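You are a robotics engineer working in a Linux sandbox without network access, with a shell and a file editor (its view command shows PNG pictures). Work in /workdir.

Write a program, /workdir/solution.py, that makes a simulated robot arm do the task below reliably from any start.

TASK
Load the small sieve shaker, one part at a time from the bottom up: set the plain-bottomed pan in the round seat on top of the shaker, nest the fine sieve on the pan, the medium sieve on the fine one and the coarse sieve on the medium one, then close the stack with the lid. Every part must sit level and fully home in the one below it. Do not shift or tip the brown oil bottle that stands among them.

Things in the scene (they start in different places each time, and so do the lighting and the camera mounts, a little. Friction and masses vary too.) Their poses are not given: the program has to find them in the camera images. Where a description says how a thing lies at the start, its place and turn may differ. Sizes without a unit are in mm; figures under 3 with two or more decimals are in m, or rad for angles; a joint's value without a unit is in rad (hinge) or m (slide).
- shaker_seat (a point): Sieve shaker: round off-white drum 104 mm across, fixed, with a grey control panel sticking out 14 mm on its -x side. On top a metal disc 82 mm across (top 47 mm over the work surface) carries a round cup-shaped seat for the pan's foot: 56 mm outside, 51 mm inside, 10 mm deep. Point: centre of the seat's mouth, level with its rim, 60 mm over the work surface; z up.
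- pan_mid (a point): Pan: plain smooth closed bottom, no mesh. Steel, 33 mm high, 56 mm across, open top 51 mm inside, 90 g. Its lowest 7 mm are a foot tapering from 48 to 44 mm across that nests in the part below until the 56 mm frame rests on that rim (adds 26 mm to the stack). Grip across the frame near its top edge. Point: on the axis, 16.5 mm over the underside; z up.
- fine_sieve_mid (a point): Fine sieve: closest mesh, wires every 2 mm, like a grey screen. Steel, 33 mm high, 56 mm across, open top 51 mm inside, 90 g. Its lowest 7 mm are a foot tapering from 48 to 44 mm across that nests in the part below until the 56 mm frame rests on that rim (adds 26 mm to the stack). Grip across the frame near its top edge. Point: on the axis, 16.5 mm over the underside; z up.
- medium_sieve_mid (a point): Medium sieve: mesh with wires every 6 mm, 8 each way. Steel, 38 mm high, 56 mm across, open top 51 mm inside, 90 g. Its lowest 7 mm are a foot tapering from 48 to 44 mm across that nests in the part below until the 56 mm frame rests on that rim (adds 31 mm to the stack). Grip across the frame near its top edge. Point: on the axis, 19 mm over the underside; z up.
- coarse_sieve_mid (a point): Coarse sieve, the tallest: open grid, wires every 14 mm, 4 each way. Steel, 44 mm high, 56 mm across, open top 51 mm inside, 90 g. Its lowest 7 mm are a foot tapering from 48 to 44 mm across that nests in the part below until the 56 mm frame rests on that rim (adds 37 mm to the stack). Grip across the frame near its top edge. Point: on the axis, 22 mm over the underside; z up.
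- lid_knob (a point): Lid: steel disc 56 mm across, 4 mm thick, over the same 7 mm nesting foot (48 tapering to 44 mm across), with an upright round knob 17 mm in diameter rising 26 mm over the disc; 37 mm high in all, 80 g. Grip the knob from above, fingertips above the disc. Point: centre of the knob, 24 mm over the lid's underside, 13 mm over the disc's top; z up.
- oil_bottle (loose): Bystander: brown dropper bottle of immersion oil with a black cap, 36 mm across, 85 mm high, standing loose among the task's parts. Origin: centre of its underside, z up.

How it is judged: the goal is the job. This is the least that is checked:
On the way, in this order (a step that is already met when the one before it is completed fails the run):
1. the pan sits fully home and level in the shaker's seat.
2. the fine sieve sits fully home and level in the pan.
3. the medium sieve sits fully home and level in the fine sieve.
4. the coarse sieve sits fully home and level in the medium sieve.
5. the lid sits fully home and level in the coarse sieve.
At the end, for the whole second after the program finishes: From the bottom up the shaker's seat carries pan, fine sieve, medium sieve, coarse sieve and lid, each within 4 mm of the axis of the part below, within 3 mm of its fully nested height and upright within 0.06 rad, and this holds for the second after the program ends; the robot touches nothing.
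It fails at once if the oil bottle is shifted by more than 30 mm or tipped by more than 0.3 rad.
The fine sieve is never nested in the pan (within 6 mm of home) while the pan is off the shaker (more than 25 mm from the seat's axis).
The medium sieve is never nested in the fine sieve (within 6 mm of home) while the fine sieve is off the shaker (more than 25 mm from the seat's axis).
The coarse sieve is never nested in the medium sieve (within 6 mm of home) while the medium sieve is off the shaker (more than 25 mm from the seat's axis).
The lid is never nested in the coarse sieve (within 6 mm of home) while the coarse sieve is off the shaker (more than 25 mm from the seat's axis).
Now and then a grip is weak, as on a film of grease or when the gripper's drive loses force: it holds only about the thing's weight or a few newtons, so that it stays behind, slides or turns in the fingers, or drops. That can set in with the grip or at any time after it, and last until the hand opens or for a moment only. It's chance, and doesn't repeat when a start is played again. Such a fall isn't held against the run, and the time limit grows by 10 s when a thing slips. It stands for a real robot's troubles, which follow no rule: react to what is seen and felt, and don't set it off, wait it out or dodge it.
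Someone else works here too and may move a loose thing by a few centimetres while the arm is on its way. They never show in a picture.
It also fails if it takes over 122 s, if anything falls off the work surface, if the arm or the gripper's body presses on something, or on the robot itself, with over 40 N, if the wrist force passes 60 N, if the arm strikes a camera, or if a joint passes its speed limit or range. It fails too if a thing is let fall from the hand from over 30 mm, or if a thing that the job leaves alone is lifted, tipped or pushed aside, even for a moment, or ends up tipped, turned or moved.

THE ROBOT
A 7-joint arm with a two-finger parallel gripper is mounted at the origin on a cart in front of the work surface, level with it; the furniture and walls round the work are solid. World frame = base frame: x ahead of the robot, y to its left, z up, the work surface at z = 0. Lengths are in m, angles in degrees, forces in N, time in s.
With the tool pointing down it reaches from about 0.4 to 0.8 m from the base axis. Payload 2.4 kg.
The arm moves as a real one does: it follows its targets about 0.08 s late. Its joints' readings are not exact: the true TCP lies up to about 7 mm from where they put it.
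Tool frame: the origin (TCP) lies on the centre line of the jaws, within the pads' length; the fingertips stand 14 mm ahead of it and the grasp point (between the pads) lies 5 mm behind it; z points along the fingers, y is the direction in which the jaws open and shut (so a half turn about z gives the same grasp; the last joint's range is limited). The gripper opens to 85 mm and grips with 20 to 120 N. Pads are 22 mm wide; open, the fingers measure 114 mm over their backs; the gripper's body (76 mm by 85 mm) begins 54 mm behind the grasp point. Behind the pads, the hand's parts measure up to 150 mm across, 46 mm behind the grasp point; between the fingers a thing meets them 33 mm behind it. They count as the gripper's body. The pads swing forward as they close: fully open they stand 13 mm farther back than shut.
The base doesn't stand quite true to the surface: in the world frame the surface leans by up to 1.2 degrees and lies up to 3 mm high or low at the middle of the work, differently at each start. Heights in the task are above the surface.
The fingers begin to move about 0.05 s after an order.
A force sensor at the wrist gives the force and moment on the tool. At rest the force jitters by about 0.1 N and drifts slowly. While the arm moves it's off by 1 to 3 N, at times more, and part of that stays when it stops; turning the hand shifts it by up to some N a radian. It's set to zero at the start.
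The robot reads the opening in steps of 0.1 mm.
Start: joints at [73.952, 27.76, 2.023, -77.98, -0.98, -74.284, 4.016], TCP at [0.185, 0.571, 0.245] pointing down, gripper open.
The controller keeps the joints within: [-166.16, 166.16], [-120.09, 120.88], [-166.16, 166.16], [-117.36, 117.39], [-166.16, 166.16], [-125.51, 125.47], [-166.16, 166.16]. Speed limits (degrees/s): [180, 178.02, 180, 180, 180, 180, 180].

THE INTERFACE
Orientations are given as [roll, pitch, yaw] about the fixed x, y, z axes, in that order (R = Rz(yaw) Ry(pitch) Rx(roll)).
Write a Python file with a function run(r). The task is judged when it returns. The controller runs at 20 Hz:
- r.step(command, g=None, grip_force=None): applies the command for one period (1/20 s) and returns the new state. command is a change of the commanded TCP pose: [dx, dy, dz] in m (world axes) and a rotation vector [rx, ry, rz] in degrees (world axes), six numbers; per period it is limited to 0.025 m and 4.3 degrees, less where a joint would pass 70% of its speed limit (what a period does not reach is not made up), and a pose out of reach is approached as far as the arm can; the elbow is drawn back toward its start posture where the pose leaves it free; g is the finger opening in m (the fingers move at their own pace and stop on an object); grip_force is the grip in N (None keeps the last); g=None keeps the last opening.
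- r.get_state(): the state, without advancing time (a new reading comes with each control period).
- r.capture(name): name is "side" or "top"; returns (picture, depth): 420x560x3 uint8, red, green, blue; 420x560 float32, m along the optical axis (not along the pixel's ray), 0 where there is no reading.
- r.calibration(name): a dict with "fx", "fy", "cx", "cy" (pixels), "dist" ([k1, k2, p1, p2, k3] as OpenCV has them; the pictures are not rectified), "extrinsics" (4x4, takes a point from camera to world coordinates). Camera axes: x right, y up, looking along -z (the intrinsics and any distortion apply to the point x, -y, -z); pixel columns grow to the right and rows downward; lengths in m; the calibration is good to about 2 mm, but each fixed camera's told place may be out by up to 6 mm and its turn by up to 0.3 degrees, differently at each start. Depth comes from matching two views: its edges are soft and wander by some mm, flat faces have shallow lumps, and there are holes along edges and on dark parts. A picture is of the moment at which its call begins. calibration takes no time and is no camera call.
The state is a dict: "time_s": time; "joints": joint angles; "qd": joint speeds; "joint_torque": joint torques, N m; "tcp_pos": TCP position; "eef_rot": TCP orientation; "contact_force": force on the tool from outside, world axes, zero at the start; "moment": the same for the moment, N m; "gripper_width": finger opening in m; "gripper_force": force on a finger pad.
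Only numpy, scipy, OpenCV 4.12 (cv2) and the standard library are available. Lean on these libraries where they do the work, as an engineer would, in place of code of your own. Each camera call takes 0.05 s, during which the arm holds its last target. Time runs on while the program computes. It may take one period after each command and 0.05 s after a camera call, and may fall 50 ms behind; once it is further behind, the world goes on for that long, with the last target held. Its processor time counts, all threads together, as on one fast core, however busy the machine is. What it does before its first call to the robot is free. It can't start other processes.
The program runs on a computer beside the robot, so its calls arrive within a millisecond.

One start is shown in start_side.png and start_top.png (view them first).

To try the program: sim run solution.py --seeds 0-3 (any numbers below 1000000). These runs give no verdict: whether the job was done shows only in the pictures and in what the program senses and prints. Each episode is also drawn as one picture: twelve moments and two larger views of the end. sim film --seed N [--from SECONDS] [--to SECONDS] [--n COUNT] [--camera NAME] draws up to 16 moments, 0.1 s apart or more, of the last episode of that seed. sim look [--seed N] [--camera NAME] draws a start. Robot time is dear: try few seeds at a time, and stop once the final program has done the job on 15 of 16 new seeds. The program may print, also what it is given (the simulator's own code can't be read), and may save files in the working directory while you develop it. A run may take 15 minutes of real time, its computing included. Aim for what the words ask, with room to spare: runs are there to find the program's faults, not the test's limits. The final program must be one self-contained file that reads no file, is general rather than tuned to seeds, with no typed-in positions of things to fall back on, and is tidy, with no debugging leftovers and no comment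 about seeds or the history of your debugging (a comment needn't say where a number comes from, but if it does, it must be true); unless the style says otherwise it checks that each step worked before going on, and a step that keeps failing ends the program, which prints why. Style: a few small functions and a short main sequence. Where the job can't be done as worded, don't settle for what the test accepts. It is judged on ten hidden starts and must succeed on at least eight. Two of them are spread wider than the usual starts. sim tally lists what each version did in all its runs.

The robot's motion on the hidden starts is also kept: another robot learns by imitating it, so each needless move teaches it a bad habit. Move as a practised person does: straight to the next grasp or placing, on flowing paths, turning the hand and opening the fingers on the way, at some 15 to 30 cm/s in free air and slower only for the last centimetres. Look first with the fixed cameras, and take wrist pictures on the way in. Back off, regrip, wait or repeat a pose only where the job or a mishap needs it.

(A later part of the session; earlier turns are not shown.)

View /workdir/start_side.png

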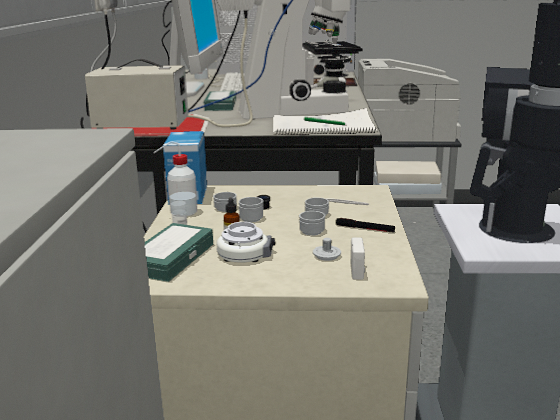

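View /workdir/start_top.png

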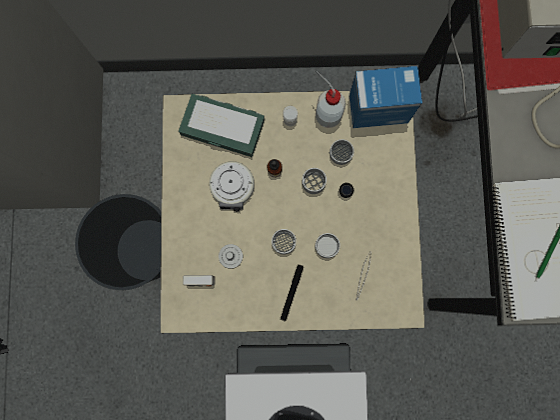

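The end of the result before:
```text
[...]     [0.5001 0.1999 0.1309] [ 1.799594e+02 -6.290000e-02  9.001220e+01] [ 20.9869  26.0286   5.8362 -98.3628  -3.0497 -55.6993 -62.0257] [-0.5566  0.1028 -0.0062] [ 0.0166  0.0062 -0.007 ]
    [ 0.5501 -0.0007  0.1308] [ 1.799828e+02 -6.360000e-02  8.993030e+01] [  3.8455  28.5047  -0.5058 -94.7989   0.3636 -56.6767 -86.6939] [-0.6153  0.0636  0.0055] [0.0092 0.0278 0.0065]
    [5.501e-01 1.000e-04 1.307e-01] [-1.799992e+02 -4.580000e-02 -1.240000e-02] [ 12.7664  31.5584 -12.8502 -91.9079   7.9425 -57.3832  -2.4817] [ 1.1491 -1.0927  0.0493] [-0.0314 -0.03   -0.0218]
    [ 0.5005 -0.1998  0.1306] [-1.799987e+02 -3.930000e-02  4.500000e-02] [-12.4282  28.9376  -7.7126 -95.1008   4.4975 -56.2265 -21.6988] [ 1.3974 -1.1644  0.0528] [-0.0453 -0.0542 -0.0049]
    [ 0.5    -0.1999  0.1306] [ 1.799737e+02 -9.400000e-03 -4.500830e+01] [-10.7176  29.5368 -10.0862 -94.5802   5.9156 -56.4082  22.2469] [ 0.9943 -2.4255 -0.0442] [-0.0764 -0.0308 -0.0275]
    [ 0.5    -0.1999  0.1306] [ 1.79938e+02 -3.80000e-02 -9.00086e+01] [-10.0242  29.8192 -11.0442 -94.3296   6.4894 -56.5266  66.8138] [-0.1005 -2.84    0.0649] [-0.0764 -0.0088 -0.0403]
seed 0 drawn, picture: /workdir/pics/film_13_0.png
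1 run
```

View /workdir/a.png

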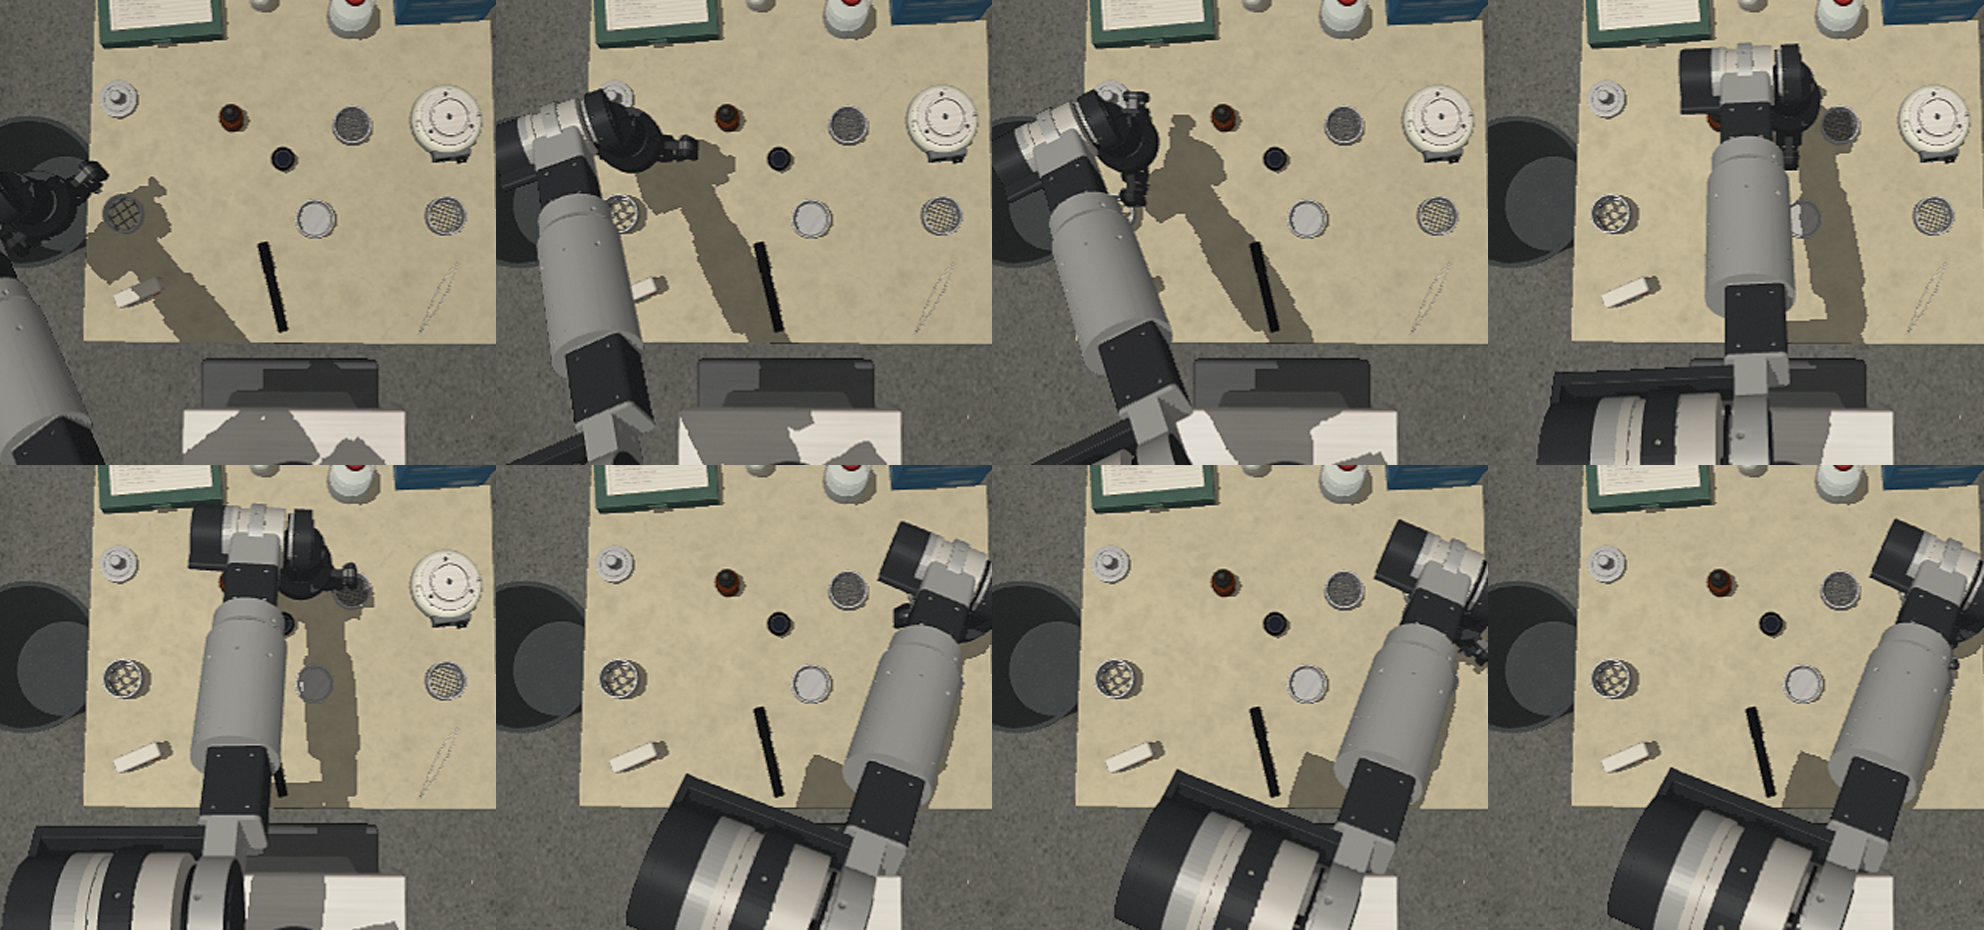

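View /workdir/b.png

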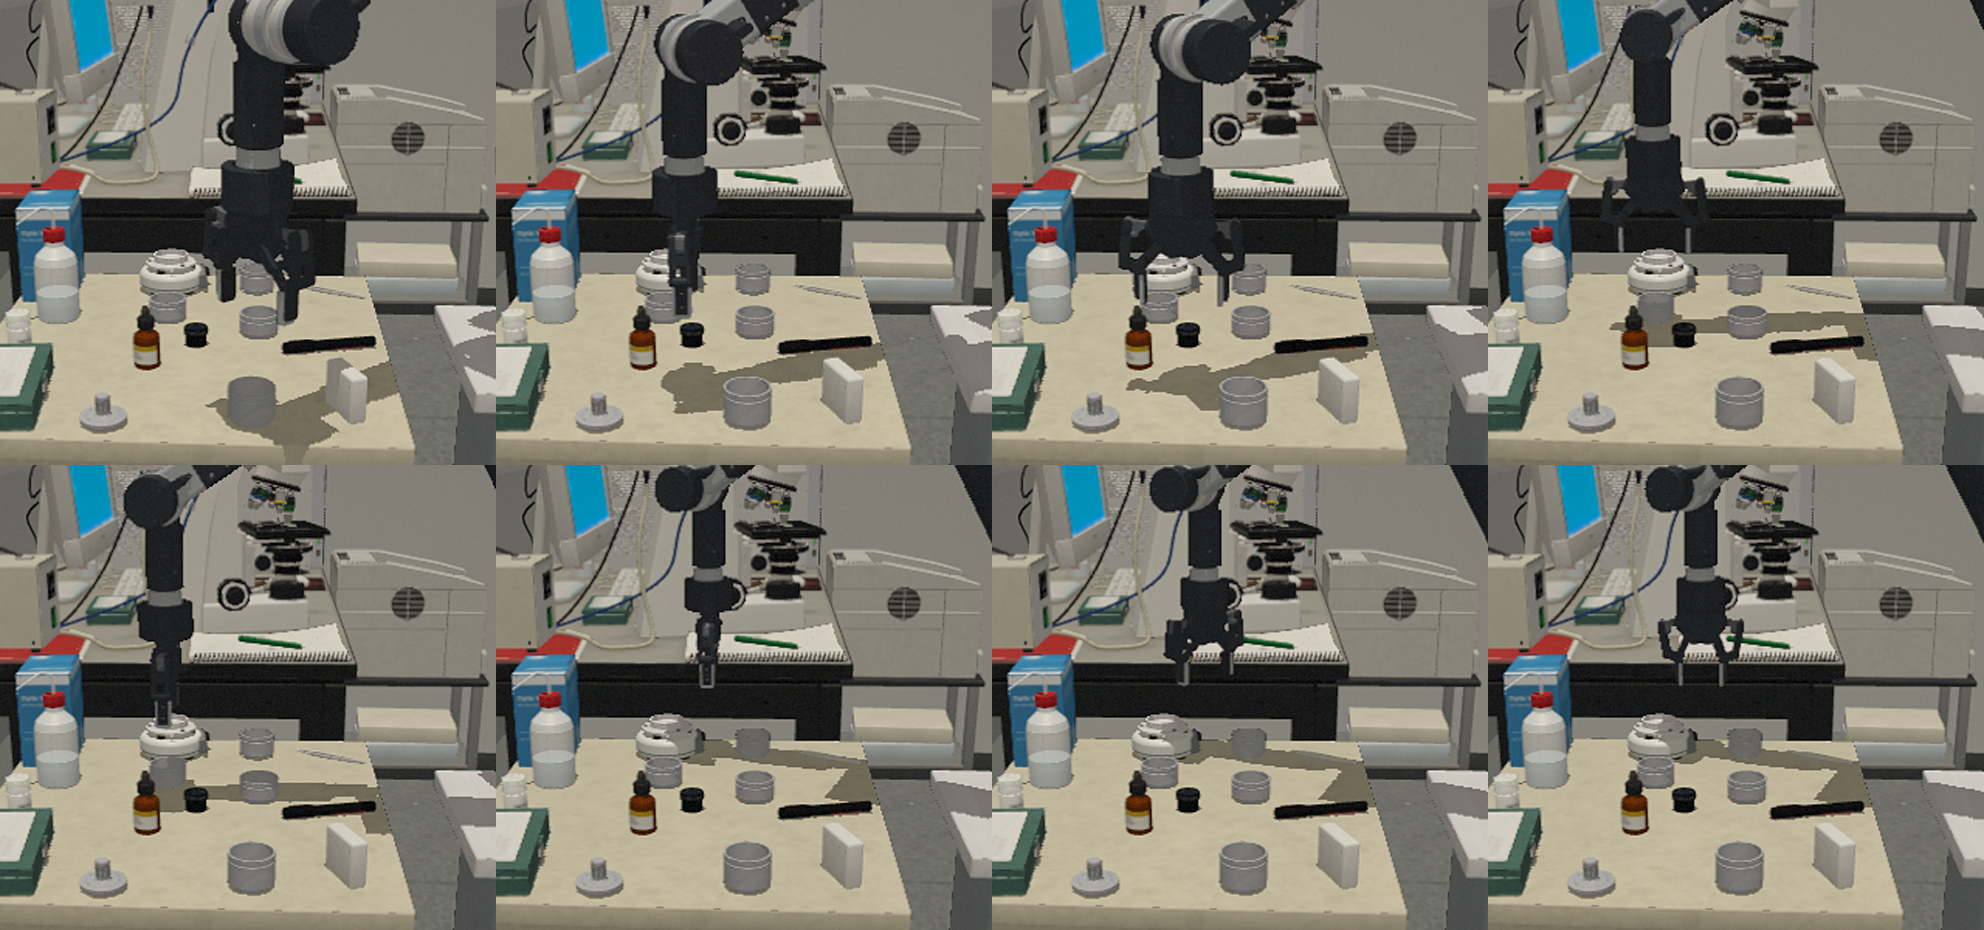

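```bash
cd /workdir; cp data/s0.pkl data/hand0.pkl; sed -i 's/range(4)/range(2)/; /print(d\[/d' grab.py; sim run grab.py --seeds 12-47 > grab.log; python3 ren.py grab.log
cat > p1.py <<'E'
import pickle,cv2,numpy as np,time
from scipy import ndimage
class Camera:
    def __init__(s,c):
        s.K=np.array([[c['fx'],0,c['cx']],[0,c['fy'],c['cy']],[0,0,1]]);s.dist=np.array(c['dist'],float)
        E=np.array(c['extrinsics']);s.R=E[:3,:3]*[1,-1,-1];s.pos=E[:3,3].copy()
        uv=np.dstack(np.meshgrid(np.arange(560.),np.arange(420.)))
        n=cv2.undistortPoints(uv.reshape(-1,1,2),s.K,s.dist).reshape(420,560,2)
        s.rays=np.dstack([n,np.ones((420,560))])@s.R.T
    def project(s,p):
        q=(np.asarray(p)-s.pos)@s.R; n=q[...,:2]/q[...,2:]; r2=(n*n).sum(-1,keepdims=True)
        return n*(1+s.dist[0]*r2)*[s.K[0,0],s.K[1,1]]+s.K[:2,2]
    def sample(s,img,p):
        return cv2.remap(img,s.project(p).astype(np.float32),None,cv2.INTER_CUBIC)
def plane(P):
    P=P[::3,::3].reshape(-1,3);P=P[(abs(P[:,2])<.025)&(P[:,0]>.3)&(P[:,0]<.85)&(abs(P[:,1])<.3)]
    A=np.c_[P[:,:2],np.ones(len(P))];k=np.ones(len(P),bool)
    for t in (.01,.006,.005,.005):
        c=np.linalg.lstsq(A[k],P[k,2],rcond=None)[0];k=abs(A@c-P[:,2])<t
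    return c
def ring(rad,res):
    n=int(rad/res)+4;a,b=np.mgrid[-n:n+1,-n:n+1];z=a+1j*b
    w=np.exp(-.5*((abs(z)*res-rad)/.0015)**2);return w/w.sum()*np.exp(2j*np.angle(z))
if __name__=='__main__':
  rows=[];out={}
  for sd in range(48):
    d=pickle.load(open(f'data/s{sd}.pkl','rb'));cam=Camera(d['top_cal']);img,dep=d['top'][0]
    P=cam.pos+cam.rays*dep[...,None];c=plane(P)
    sc=Camera(d['side_cal']);c2=plane(sc.pos+sc.rays*d['side'][0][1][...,None])
    H=np.where(dep>0,P[...,2]-P[...,:2]@c[:2]-c[2],np.nan).astype(np.float32)
    X,Y=np.mgrid[.25:.88:.002,-.33:.33:.002];G=np.dstack([X,Y,c[0]*X+c[1]*Y+c[2]+.033])
    o=cam.sample(img.astype(np.float32),G);h=cv2.remap(H,cam.project(G).astype(np.float32),None,0)
    l=np.log(o.clip(0)+15);g=cv2.Sobel(l,-1,0,1)/8+1j*cv2.Sobel(l,-1,1,0)/8
    f=(g*g).mean(-1)/((abs(g)**2).mean(-1)+.03**2)
    def S(rad):
        k=ring(rad,.002);return cv2.filter2D(f.real.copy(),-1,k.real.copy())+cv2.filter2D(f.imag.copy(),-1,k.imag.copy())
    s=S(.027);pk=np.argwhere((s==ndimage.maximum_filter(s,25))&(s>.15));pk=sorted(pk,key=lambda p:-s[tuple(p)])[:8]
    print(sd,np.round([np.degrees(c[0]),np.degrees(c[1]),1000*(c@[.55,0,1]),np.degrees(c2[0]),np.degrees(c2[1]),1000*(c2@[.55,0,1])],1),' '.join('%.2f/%d'%(s[i,j],1000*np.nanmedian(h[i-4:i+5,j-4:j+5])) for i,j in pk))
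    a,b=np.mgrid[.04:-.04:-.0007,.04:-.04:-.0007]
    row=[cam.sample(img,G[i,j]+np.dstack([a,b,0*a])) for i,j in pk];row+=[row[0]*0]*(8-len(row));rows.append(np.hstack(row))
    out[sd]=[G[i,j] for i,j in pk]
  pickle.dump(out,open('cands.pkl','wb'))
  cv2.imwrite('a.png',np.hstack([np.vstack(rows[:12]),np.vstack(rows[12:24])])[...,::-1])
  cv2.imwrite('b.png',np.hstack([np.vstack(rows[24:36]),np.vstack(rows[36:])])[...,::-1])
E
python3 p1.py
```

View /workdir/a.png

```text
0 [-0.2  0.6 -4.1 -0.3  0.6 -5. ] 0.77/11 0.77/2 0.67/5 0.62/24 0.60/7 0.58/47 0.46/50 0.44/153
1 [-0.8  0.2 -8.1 -1.  -0.3  2.6] 0.85/6 0.81/7 0.79/4 0.77/6 0.64/22 0.58/50 0.43/153 0.40/125
2 [ 0.4  1.   4.1  1.3  0.3 -3.2] 0.81/6 0.78/3 0.77/10 0.73/2 0.67/49 0.60/21 0.44/153 0.42/44
3 [ 1.3  0.1 -0.4  1.4 -0.4  3.3] 0.76/9 0.73/-1 0.64/11 0.60/46 0.58/0 0.54/24 0.45/82 0.42/146
4 [-0.6 -0.1 -2.9 -0.5 -0.6 -2.6] 0.77/3 0.76/8 0.74/5 0.73/3 0.67/48 0.55/21 0.46/133 0.45/150
5 [ 0.   0.9 -8.7 -0.1  1.5 -2.5] 0.82/1 0.76/6 0.75/4 0.71/9 0.65/47 0.59/20 0.43/51 0.42/-639
6 [-0.6  0.   4.4 -0.8 -0.1  8.4] 0.79/0 0.77/5 0.73/3 0.73/9 0.69/49 0.62/22 0.45/154 0.43/135
7 [0.8 1.1 0.2 1.  0.4 4.2] 0.81/4 0.78/4 0.78/6 0.73/7 0.59/49 0.55/19 0.40/152 0.40/81
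8 [-0.2 -0.1  2.2  0.2 -0.4  4.6] 0.82/6 0.80/11 0.75/0 0.75/2 0.69/17 0.69/48 0.43/147 0.42/82
9 [ -0.6  -0.5   4.7  -0.2  -0.5 -10.6] 0.80/1 0.77/10 0.77/6 0.72/-2 0.67/20 0.65/50 0.46/148 0.43/120
10 [-0.6  0.8 -5.4 -0.4  0.4 -1.2] 0.79/-1 0.78/11 0.75/4 0.73/13 0.63/52 0.60/21 0.43/147 0.37/90
11 [ 0.3 -0.5 -4.1  0.2 -0.4  0.5] 0.77/0 0.76/5 0.76/6 0.75/9 0.63/48 0.48/22 0.43/151 0.41/91
12 [ 1.  -0.4 -1.2  0.7 -0.9  4.3] 0.79/2 0.78/2 0.78/0 0.61/8 0.60/47 0.59/23 0.44/144 0.44/151
13 [-0.3  0.3  5.  -0.8  0.5  3.3] 0.78/7 0.77/5 0.73/0 0.71/8 0.67/47 0.58/23 0.42/152 0.40/-630
14 [ 0.6 -0.6 -2.5  1.5 -0.6 -2.6] 0.83/7 0.79/3 0.71/1 0.66/4 0.58/20 0.54/47 0.45/153 0.41/49
15 [ 0.3  1.  13.   0.5  0.6 -4.5] 0.79/0 0.77/5 0.73/2 0.72/2 0.71/47 0.60/15 0.48/45 0.43/151
16 [ 0.2 -0.8 -1.9  0.5 -0.6  6.8] 0.79/7 0.79/4 0.76/1 0.76/3 0.64/43 0.54/29 0.45/52 0.44/146
17 [ 0.2  1.2 -6.2  0.4  0.4  7.2] 0.79/5 0.78/8 0.74/1 0.70/11 0.68/45 0.59/20 0.43/42 0.41/149
18 [  1.2   0.5 -11.3   1.    0.4   2.8] 0.79/10 0.76/2 0.73/7 0.64/11 0.62/49 0.58/25 0.45/152 0.42/79
19 [ 1.   0.9 -1.6  0.7  0.3  1.6] 0.83/11 0.75/2 0.73/6 0.70/9 0.63/52 0.56/23 0.43/151 0.42/85
20 [ 0.7 -1.1  6.2  0.9 -1.   2.2] 0.81/13 0.80/7 0.79/0 0.77/46 0.76/4 0.54/19 0.45/-2 0.41/151
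21 [-0.7 -0.3  9.8 -1.  -0.8 -0.7] 0.79/8 0.79/0 0.74/11 0.74/4 0.66/50 0.58/21 0.45/39 0.43/149
22 [-0.5 -0.1  1.7 -0.5 -0.8 -1.8] 0.80/3 0.75/12 0.75/10 0.72/19 0.67/3 0.61/48 0.44/155 0.43/133
23 [ 0.5 -0.5  5.7  0.4 -0.7  2.1] 0.80/9 0.76/1 0.75/10 0.71/4 0.65/22 0.63/51 0.48/2 0.46/0
24 [0.6 1.1 3.6 0.7 0.5 2.2] 0.79/1 0.77/1 0.76/4 0.76/11 0.59/49 0.55/20 0.46/148 0.43/133
25 [-0.9 -0.4 -2.6 -0.7 -0.7  3.4] 0.77/4 0.76/-2 0.74/8 0.74/7 0.49/23 0.48/51 0.47/-2 0.46/0
26 [-0.1 -0.3 -4.8  0.6 -0.5 -7.8] 0.80/2 0.79/7 0.75/4 0.75/11 0.63/22 0.58/52 0.42/93 0.42/149
27 [ 0.6  0.5  0.6  1.   0.6 -1.9] 0.80/7 0.79/7 0.77/6 0.76/4 0.68/52 0.62/17 0.45/149 0.41/49
28 [ 0.6  0.2  3.2  0.7  0.1 -1. ] 0.81/5 0.78/10 0.77/25 0.76/6 0.74/1 0.71/53 0.43/44 0.41/134
29 [-0.2 -1.2  1.9  0.3 -1.3 -5.7] 0.77/5 0.74/5 0.72/11 0.69/50 0.68/4 0.65/19 0.46/137 0.43/81
30 [ 0.9 -0.7  6.3  0.9 -0.5  3.4] 0.80/0 0.78/6 0.75/9 0.73/2 0.73/48 0.63/20 0.42/152 0.40/125
31 [ 1.4  0.6  0.9  1.  -0.3  5.3] 0.81/2 0.80/4 0.79/-1 0.77/9 0.76/17 0.69/49 0.49/47 0.42/152
32 [ 0.6  0.3  2.   0.7  0.3 -0.1] 0.76/3 0.75/9 0.73/7 0.68/7 0.62/48 0.54/20 0.46/150 0.42/90
33 [-0.9 -0.2 -1.7 -1.  -0.4 -6.5] 0.76/4 0.75/8 0.73/1 0.70/48 0.67/8 0.60/21 0.45/154 0.43/-644
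34 [-0.1 -0.2  4.9  0.2 -0.1 -1.1] 0.78/9 0.77/6 0.76/5 0.76/3 0.64/51 0.61/23 0.42/151 0.40/54
35 [-0.2  0.7  5.9 -0.3  0.5 -0.3] 0.80/6 0.76/1 0.76/0 0.74/6 0.58/47 0.55/19 0.43/87 0.41/60
36 [-0.9 -0.2  2.7 -0.1 -0.   5.7] 0.81/7 0.80/1 0.80/-2 0.78/10 0.65/49 0.63/21 0.42/147 0.39/44
37 [-0.1 -0.8  2.3 -0.  -1.4  4.8] 0.78/6 0.74/4 0.73/8 0.71/9 0.61/22 0.61/46 0.50/46 0.45/151
38 [ 0.7 -0.9  8.9  0.6 -1.2  3. ] 0.80/9 0.77/7 0.75/11 0.74/1 0.67/44 0.57/24 0.50/122 0.46/38
39 [1.  0.8 2.8 1.  0.6 2.6] 0.79/3 0.76/4 0.72/14 0.69/6 0.62/50 0.60/17 0.46/148 0.45/78
40 [-0.7 -0.6 -6.7 -0.8 -0.7  8.5] 0.78/4 0.77/4 0.76/4 0.73/0 0.67/17 0.62/46 0.43/150 0.42/57
41 [ 0.  -1.1  2.   0.1 -1.4 10.5] 0.78/16 0.75/11 0.75/4 0.72/3 0.64/45 0.55/24 0.44/-393 0.41/-645
42 [ 0.   0.6  3.7 -0.1  0.5  6.1] 0.77/8 0.74/6 0.74/3 0.73/12 0.72/51 0.66/19 0.43/150 0.39/41
43 [ 0.5 -0.5  8.6  0.6 -0.7  2.6] 0.80/1 0.78/6 0.77/3 0.69/11 0.63/50 0.54/20 0.43/79 0.43/148
44 [ 0.9 -0.8 -6.   0.9 -1.1  3.3] 0.79/7 0.78/3 0.75/0 0.74/5 0.60/51 0.55/23 0.42/151 0.42/-634
45 [-0.  -0.1  4.7 -0.1 -0.5  4.1] 0.84/10 0.76/3 0.75/1 0.74/3 0.72/51 0.55/18 0.45/150 0.38/84
46 [ 0.6 -1.  -7.7  0.2 -0.5  0.2] 0.82/-1 0.81/3 0.79/3 0.75/13 0.62/22 0.55/51 0.43/151 0.42/81
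47 [-0.1 -0.4  1.4  0.3 -1.  -1.5] 0.77/6 0.76/5 0.76/8 0.72/4 0.66/50 0.62/23 0.45/-438 0.42/150
```

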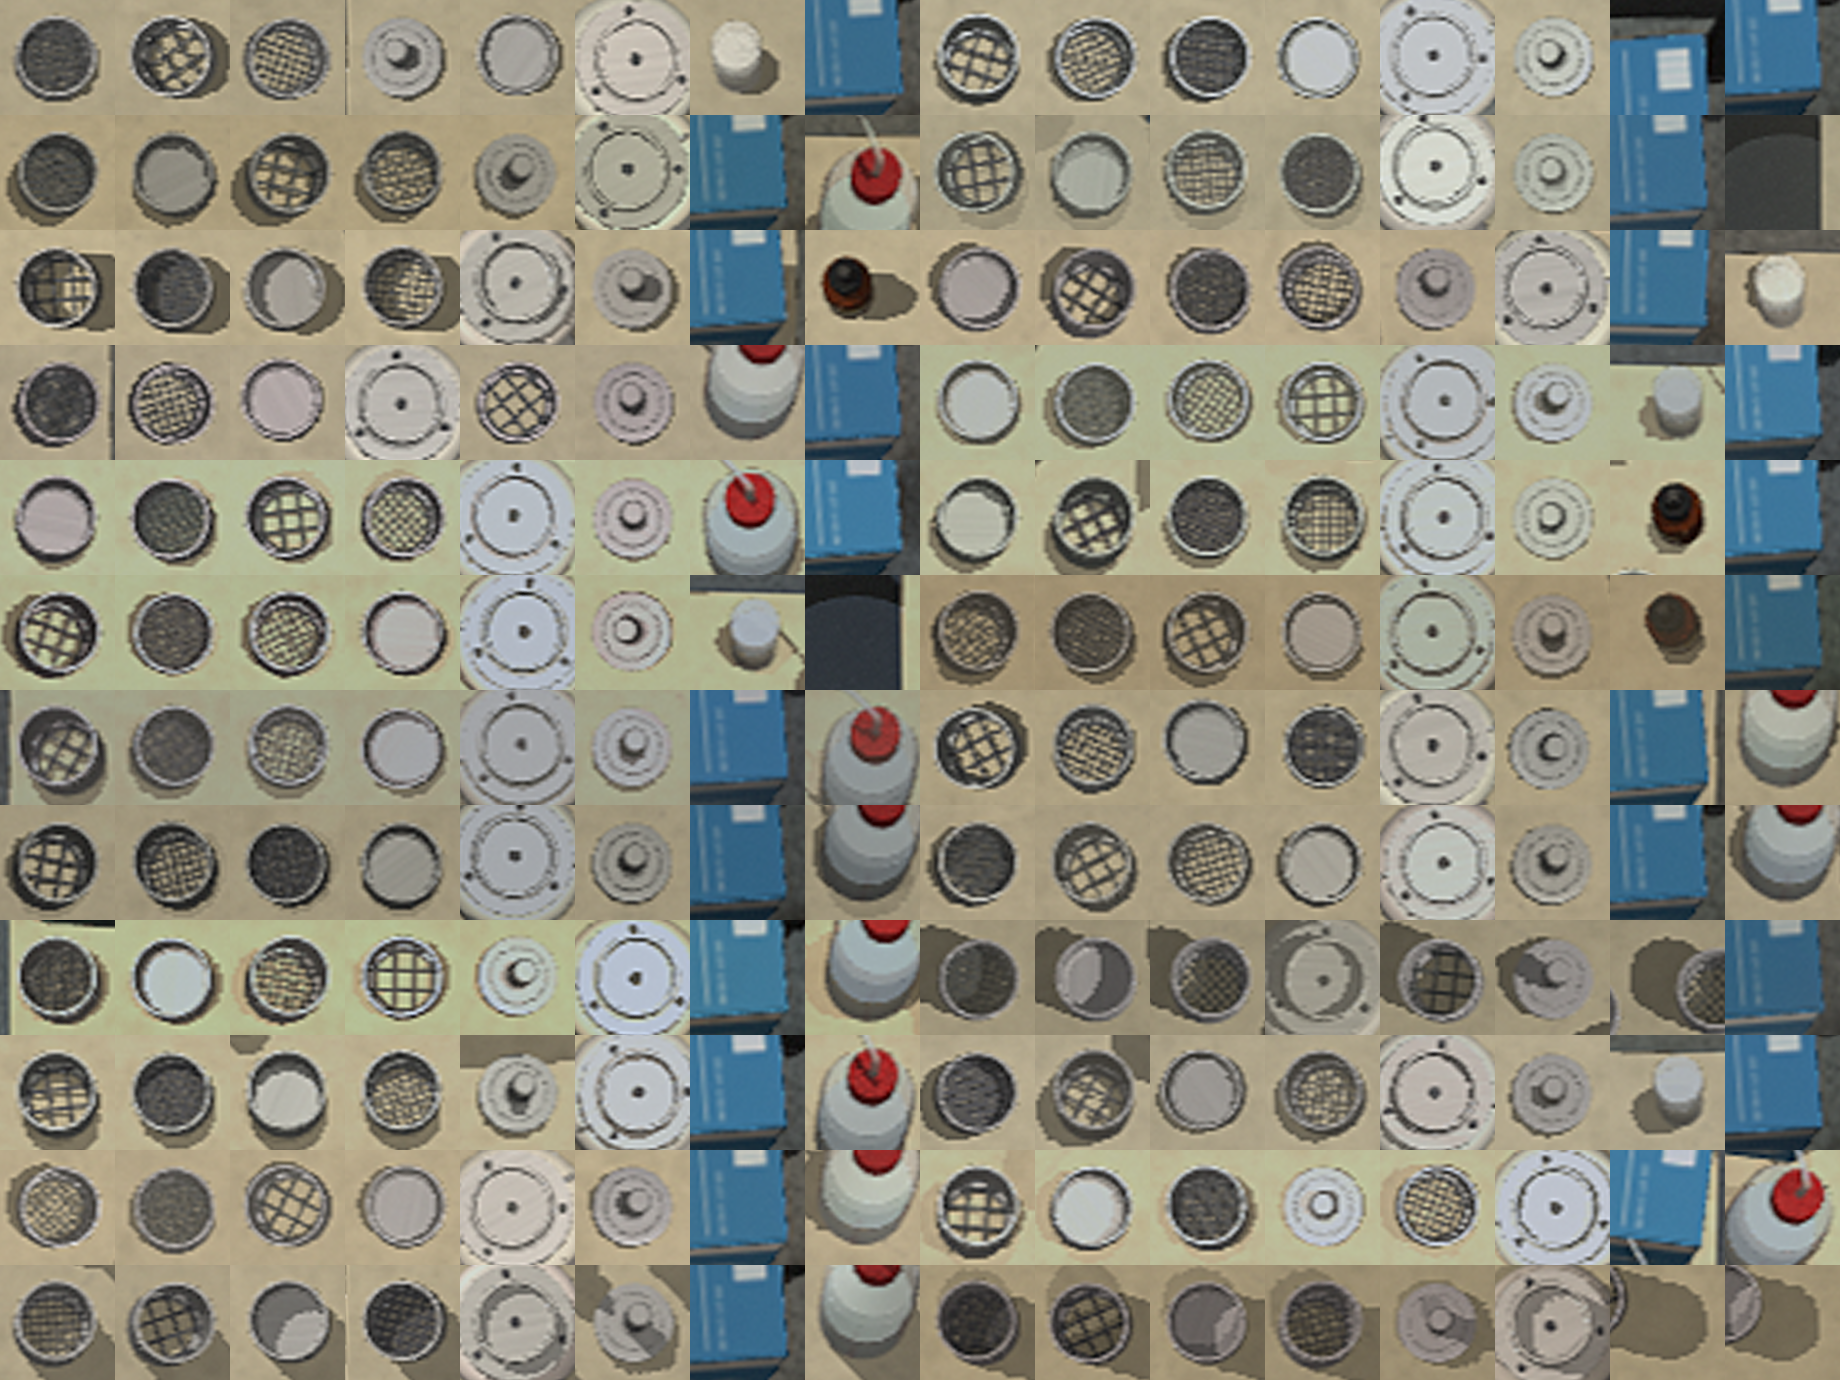

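```bash
cd /workdir; cat > p2.py <<'E'
from p1 import *
C=pickle.load(open('cands.pkl','rb'))
F=[];ims=[]
for sd in range(48):
    d=pickle.load(open(f'data/s{sd}.pkl','rb'));cam=Camera(d['top_cal']);img,dep=d['top'][0]
    P=cam.pos+cam.rays*dep[...,None];c=plane(P)
    H=np.where(dep>0,P[...,2]-P[...,:2]@c[:2]-c[2],np.nan).astype(np.float32)
    L=np.log(img.astype(np.float32).mean(2)+15)
    for p in C[sd][:6]:
        a,b=np.mgrid[-.02:.0201:.001,-.02:.0201:.001];r=np.hypot(a,b)
        G=p+np.dstack([a,b,0*a-.012]);l=cam.sample(L,G);h=np.nanmedian(cam.sample(H,G)[r<.009])
        if h>.036: continue
        w=np.cos(np.minimum(r/.02,1)*np.pi/2);m=(l*w).sum()/w.sum()
        S=abs(np.fft.fft2((l-m)*w,(128,128)))/w.sum();S=np.minimum(S,np.roll(np.rot90(S),1,0))
        f=np.hypot(*np.meshgrid(*[np.fft.fftfreq(128)]*2))
        tb=np.median(L[abs(H)<.005])
        F.append([sd,h,m-tb,S[abs(f-1/6)<.015].max(),S[abs(f-1/14)<.008].max(),np.median(abs(l-cv2.GaussianBlur(l,(0,0),2.5))[r<.015])]);
F=np.array(F);np.set_printoptions(precision=3,suppress=True,linewidth=150)
im=np.full((1000,1500,3),255,np.uint8)
for k,(i,j) in enumerate([(3,4),(2,5),(1,5),(2,3),(1,4),(1,2)]):
    u=(F[:,i]-F[:,i].min())/np.ptp(F[:,i]);v=(F[:,j]-F[:,j].min())/np.ptp(F[:,j]);ox,oy=k%3*500,k//3*500
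    for x,y in zip(u,v):cv2.circle(im,(int(ox+20+x*440),int(oy+480-y*440)),2,(0,0,0),-1)
    cv2.putText(im,f'x{i} {F[:,i].min():.3f}..{F[:,i].max():.3f} y{j} {F[:,j].min():.3f}..{F[:,j].max():.3f}',(ox+10,oy+20),0,.6,(255,0,0))
cv2.imwrite('a.png',im)
E
python3 p2.py
```

View /workdir/a.png

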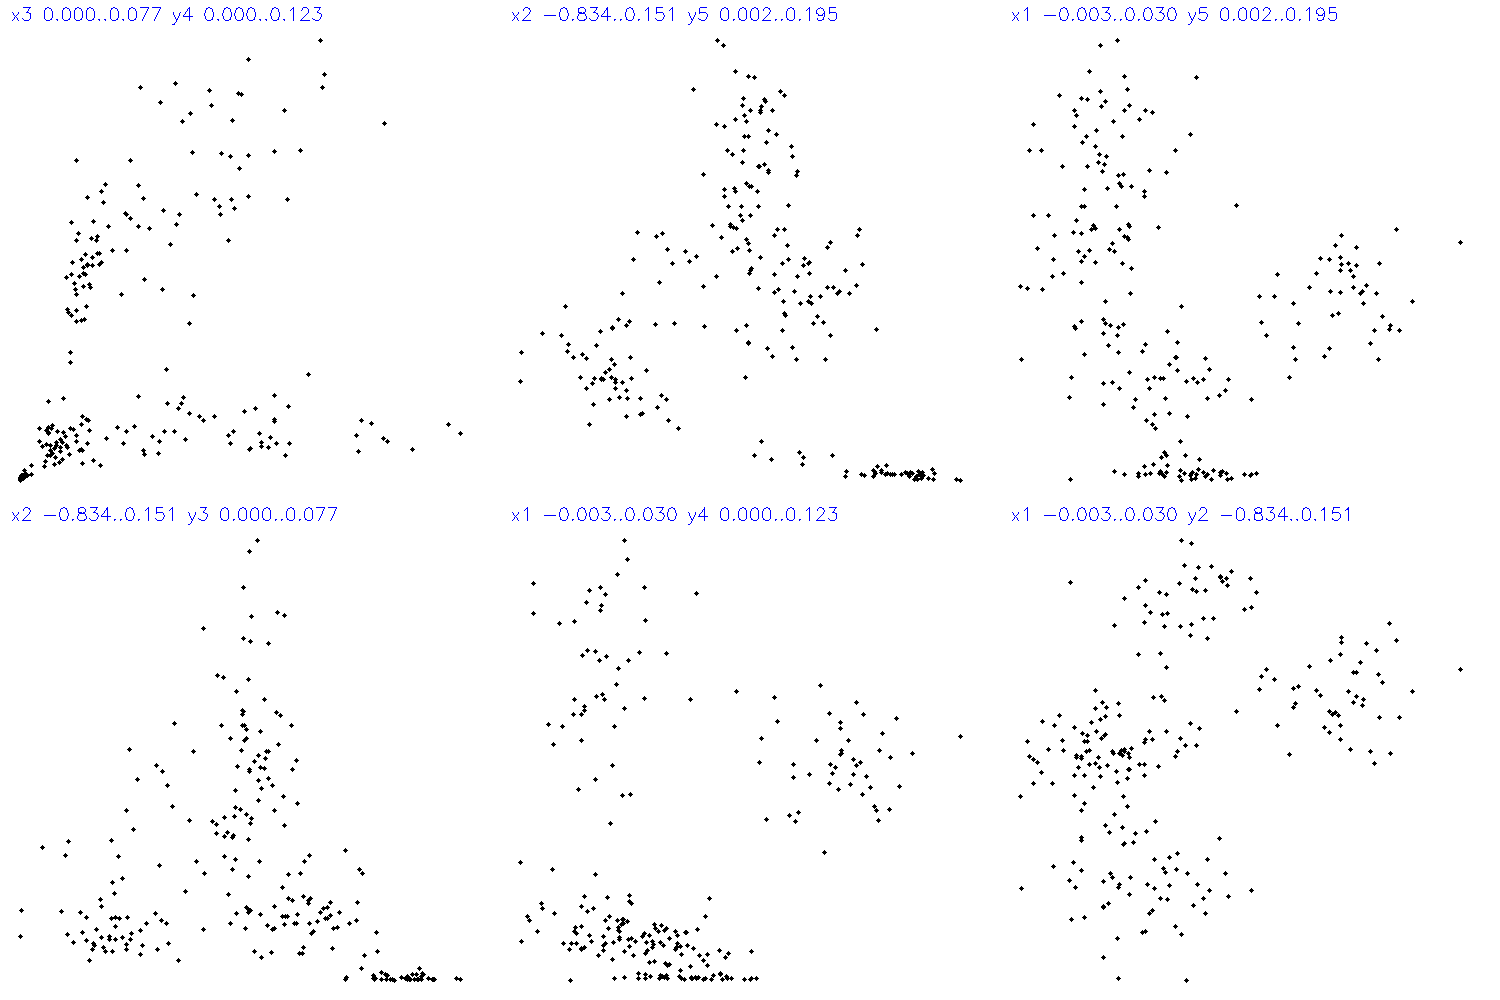

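```bash
cd /workdir; cat > p3.py <<'E'
from p1 import *
d=pickle.load(open('data/hand0.pkl','rb'));cam=Camera(d['side_cal']);ims=[]
for k in (1,2):
    s,t,sd=d['shots'][k]
    z,x=np.mgrid[.36:-.04:-.0004,.1:-.1:-.0004]
    im=cam.sample(sd[0],s['tcp_pos']+np.dstack([x,0*x,z]));im=(255*(im/255)**.55).astype(np.uint8)
    for h in range(0,360,20):
        y=int((.36-h/1000)/.0004);cv2.line(im,(0,y),(500,y),(255,255,0),1) if h%100==0 else cv2.line(im,(0,y),(60,y),(255,255,0),1);cv2.putText(im,str(h),(0,y),0,.4,(255,0,0))
    for w in range(-80,81,20): 
        for y in range(0,1000,10): im[y,int(250+w/.4)]=(0,255,0)
    ims.append(im)
cam=Camera(d['top_cal']);c=[]
for k in (1,2,0,4):
    s,t,sd=d['shots'][k]
    x,y=np.mgrid[.1:-.1:-.0004,.1:-.1:-.0004]
    im=cam.sample(t[0],s['tcp_pos']+np.dstack([x,y,0*x+.06]));c.append((255*(im/255)**.55).astype(np.uint8))
cv2.imwrite('a.png',np.hstack(ims+[np.vstack(c[:2]),np.vstack(c[2:])])[...,::-1])
L=d['log']
for s in L[:110:3]:print(*[np.round(s[k],3) for k in('time_s','tcp_pos','contact_force','moment')])
E
python3 p3.py
```

View /workdir/a.png

```text
0.45 [0.185 0.571 0.245] [ 0.046 -0.018  0.049] [ 0.002  0.013 -0.   ]
0.6 [0.186 0.57  0.244] [-0.674  0.519  0.091] [0.032 0.025 0.001]
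0.75 [0.195 0.56  0.241] [-1.074 -0.125  0.418] [ 0.025  0.001 -0.01 ]
0.9 [0.208 0.545 0.237] [-0.564 -0.082 -0.132] [0.02  0.016 0.011]
1.05 [0.225 0.525 0.231] [-0.147  0.356  0.219] [0.014 0.002 0.006]
1.2 [0.244 0.503 0.224] [ 0.588  0.832 -0.283] [ 0.007 -0.007  0.003]
1.35 [0.266 0.478 0.216] [-0.284  0.786 -1.042] [ 0.009 -0.011  0.005]
1.5 [0.289 0.452 0.208] [ 0.448  0.767 -0.057] [ 0.026 -0.012 -0.003]
1.65 [0.312 0.425 0.2  ] [0.479 0.539 0.658] [ 0.    -0.021 -0.013]
1.8 [0.335 0.398 0.192] [-0.11   0.317 -0.348] [-0.009 -0.004 -0.005]
1.95 [0.357 0.373 0.185] [ 1.444 -0.181 -0.376] [ 0.001 -0.028 -0.016]
2.1 [0.377 0.349 0.177] [ 0.439 -0.21   0.465] [-0.012 -0.026 -0.003]
2.25 [0.394 0.33  0.171] [ 0.969 -0.369  0.459] [-0.01  -0.02  -0.002]
2.4 [0.408 0.314 0.166] [ 0.791 -0.404 -0.551] [-0.025 -0.037  0.001]
2.55 [0.417 0.304 0.162] [ 0.734 -0.38  -0.215] [-0.03  -0.032 -0.001]
2.7 [0.421 0.299 0.161] [ 0.872 -0.417 -0.119] [-0.045 -0.04  -0.005]
2.85 [0.42 0.3  0.16] [ 0.562 -0.347 -0.112] [-0.004 -0.019 -0.014]
3.0 [0.42 0.3  0.16] [ 0.638 -0.454 -0.048] [-0.016 -0.041  0.002]
3.25 [0.42  0.3   0.161] [ 0.741 -0.265  0.065] [-0.001 -0.018 -0.008]
3.4 [0.421 0.298 0.16 ] [ 0.309 -0.214  0.061] [ 0.01  -0.01  -0.007]
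3.55 [0.425 0.295 0.16 ] [ 0.687 -0.242 -0.261] [ 0.01  -0.02  -0.014]
3.7 [0.429 0.288 0.157] [ 0.655 -0.389  0.174] [-0.018 -0.031  0.015]
3.85 [0.435 0.28  0.154] [ 1.125 -0.385  0.085] [-0.016 -0.039 -0.002]
4.0 [0.442 0.272 0.152] [ 0.336  0.02  -0.156] [-0.018 -0.032 -0.01 ]
4.15 [0.45  0.262 0.149] [ 1.066 -0.887 -0.221] [-0.031 -0.013 -0.005]
4.3 [0.458 0.253 0.146] [ 1.2   -0.779  0.243] [-0.009 -0.035 -0.01 ]
4.45 [0.466 0.243 0.143] [ 1.396 -0.343 -0.499] [-0.007 -0.044 -0.005]
4.6 [0.474 0.233 0.14 ] [ 1.487 -0.547 -0.042] [-0.024 -0.03   0.001]
4.75 [0.481 0.224 0.138] [ 0.962 -1.554  0.3  ] [-0.05  -0.041 -0.018]
4.9 [0.487 0.216 0.135] [ 1.529 -1.372  0.152] [-0.038 -0.043 -0.015]
5.05 [0.493 0.209 0.133] [ 1.261 -1.358 -0.184] [-0.029 -0.052 -0.005]
5.2 [0.497 0.203 0.132] [ 1.321 -1.681 -0.415] [-0.028 -0.045 -0.02 ]
5.35 [0.5   0.2   0.131] [ 1.372 -1.099  0.181] [-0.027 -0.047 -0.037]
5.5 [0.5  0.2  0.13] [ 1.118 -1.378 -0.177] [-0.055 -0.033 -0.023]
5.65 [0.501 0.201 0.13 ] [ 1.139 -1.163  0.1  ] [-0.049 -0.036 -0.019]
5.8 [0.5   0.2   0.131] [ 1.294 -1.228 -0.026] [-0.03  -0.045 -0.013]
6.05 [0.5   0.2   0.131] [ 1.282 -1.279  0.04 ] [-0.028 -0.041 -0.009]
```

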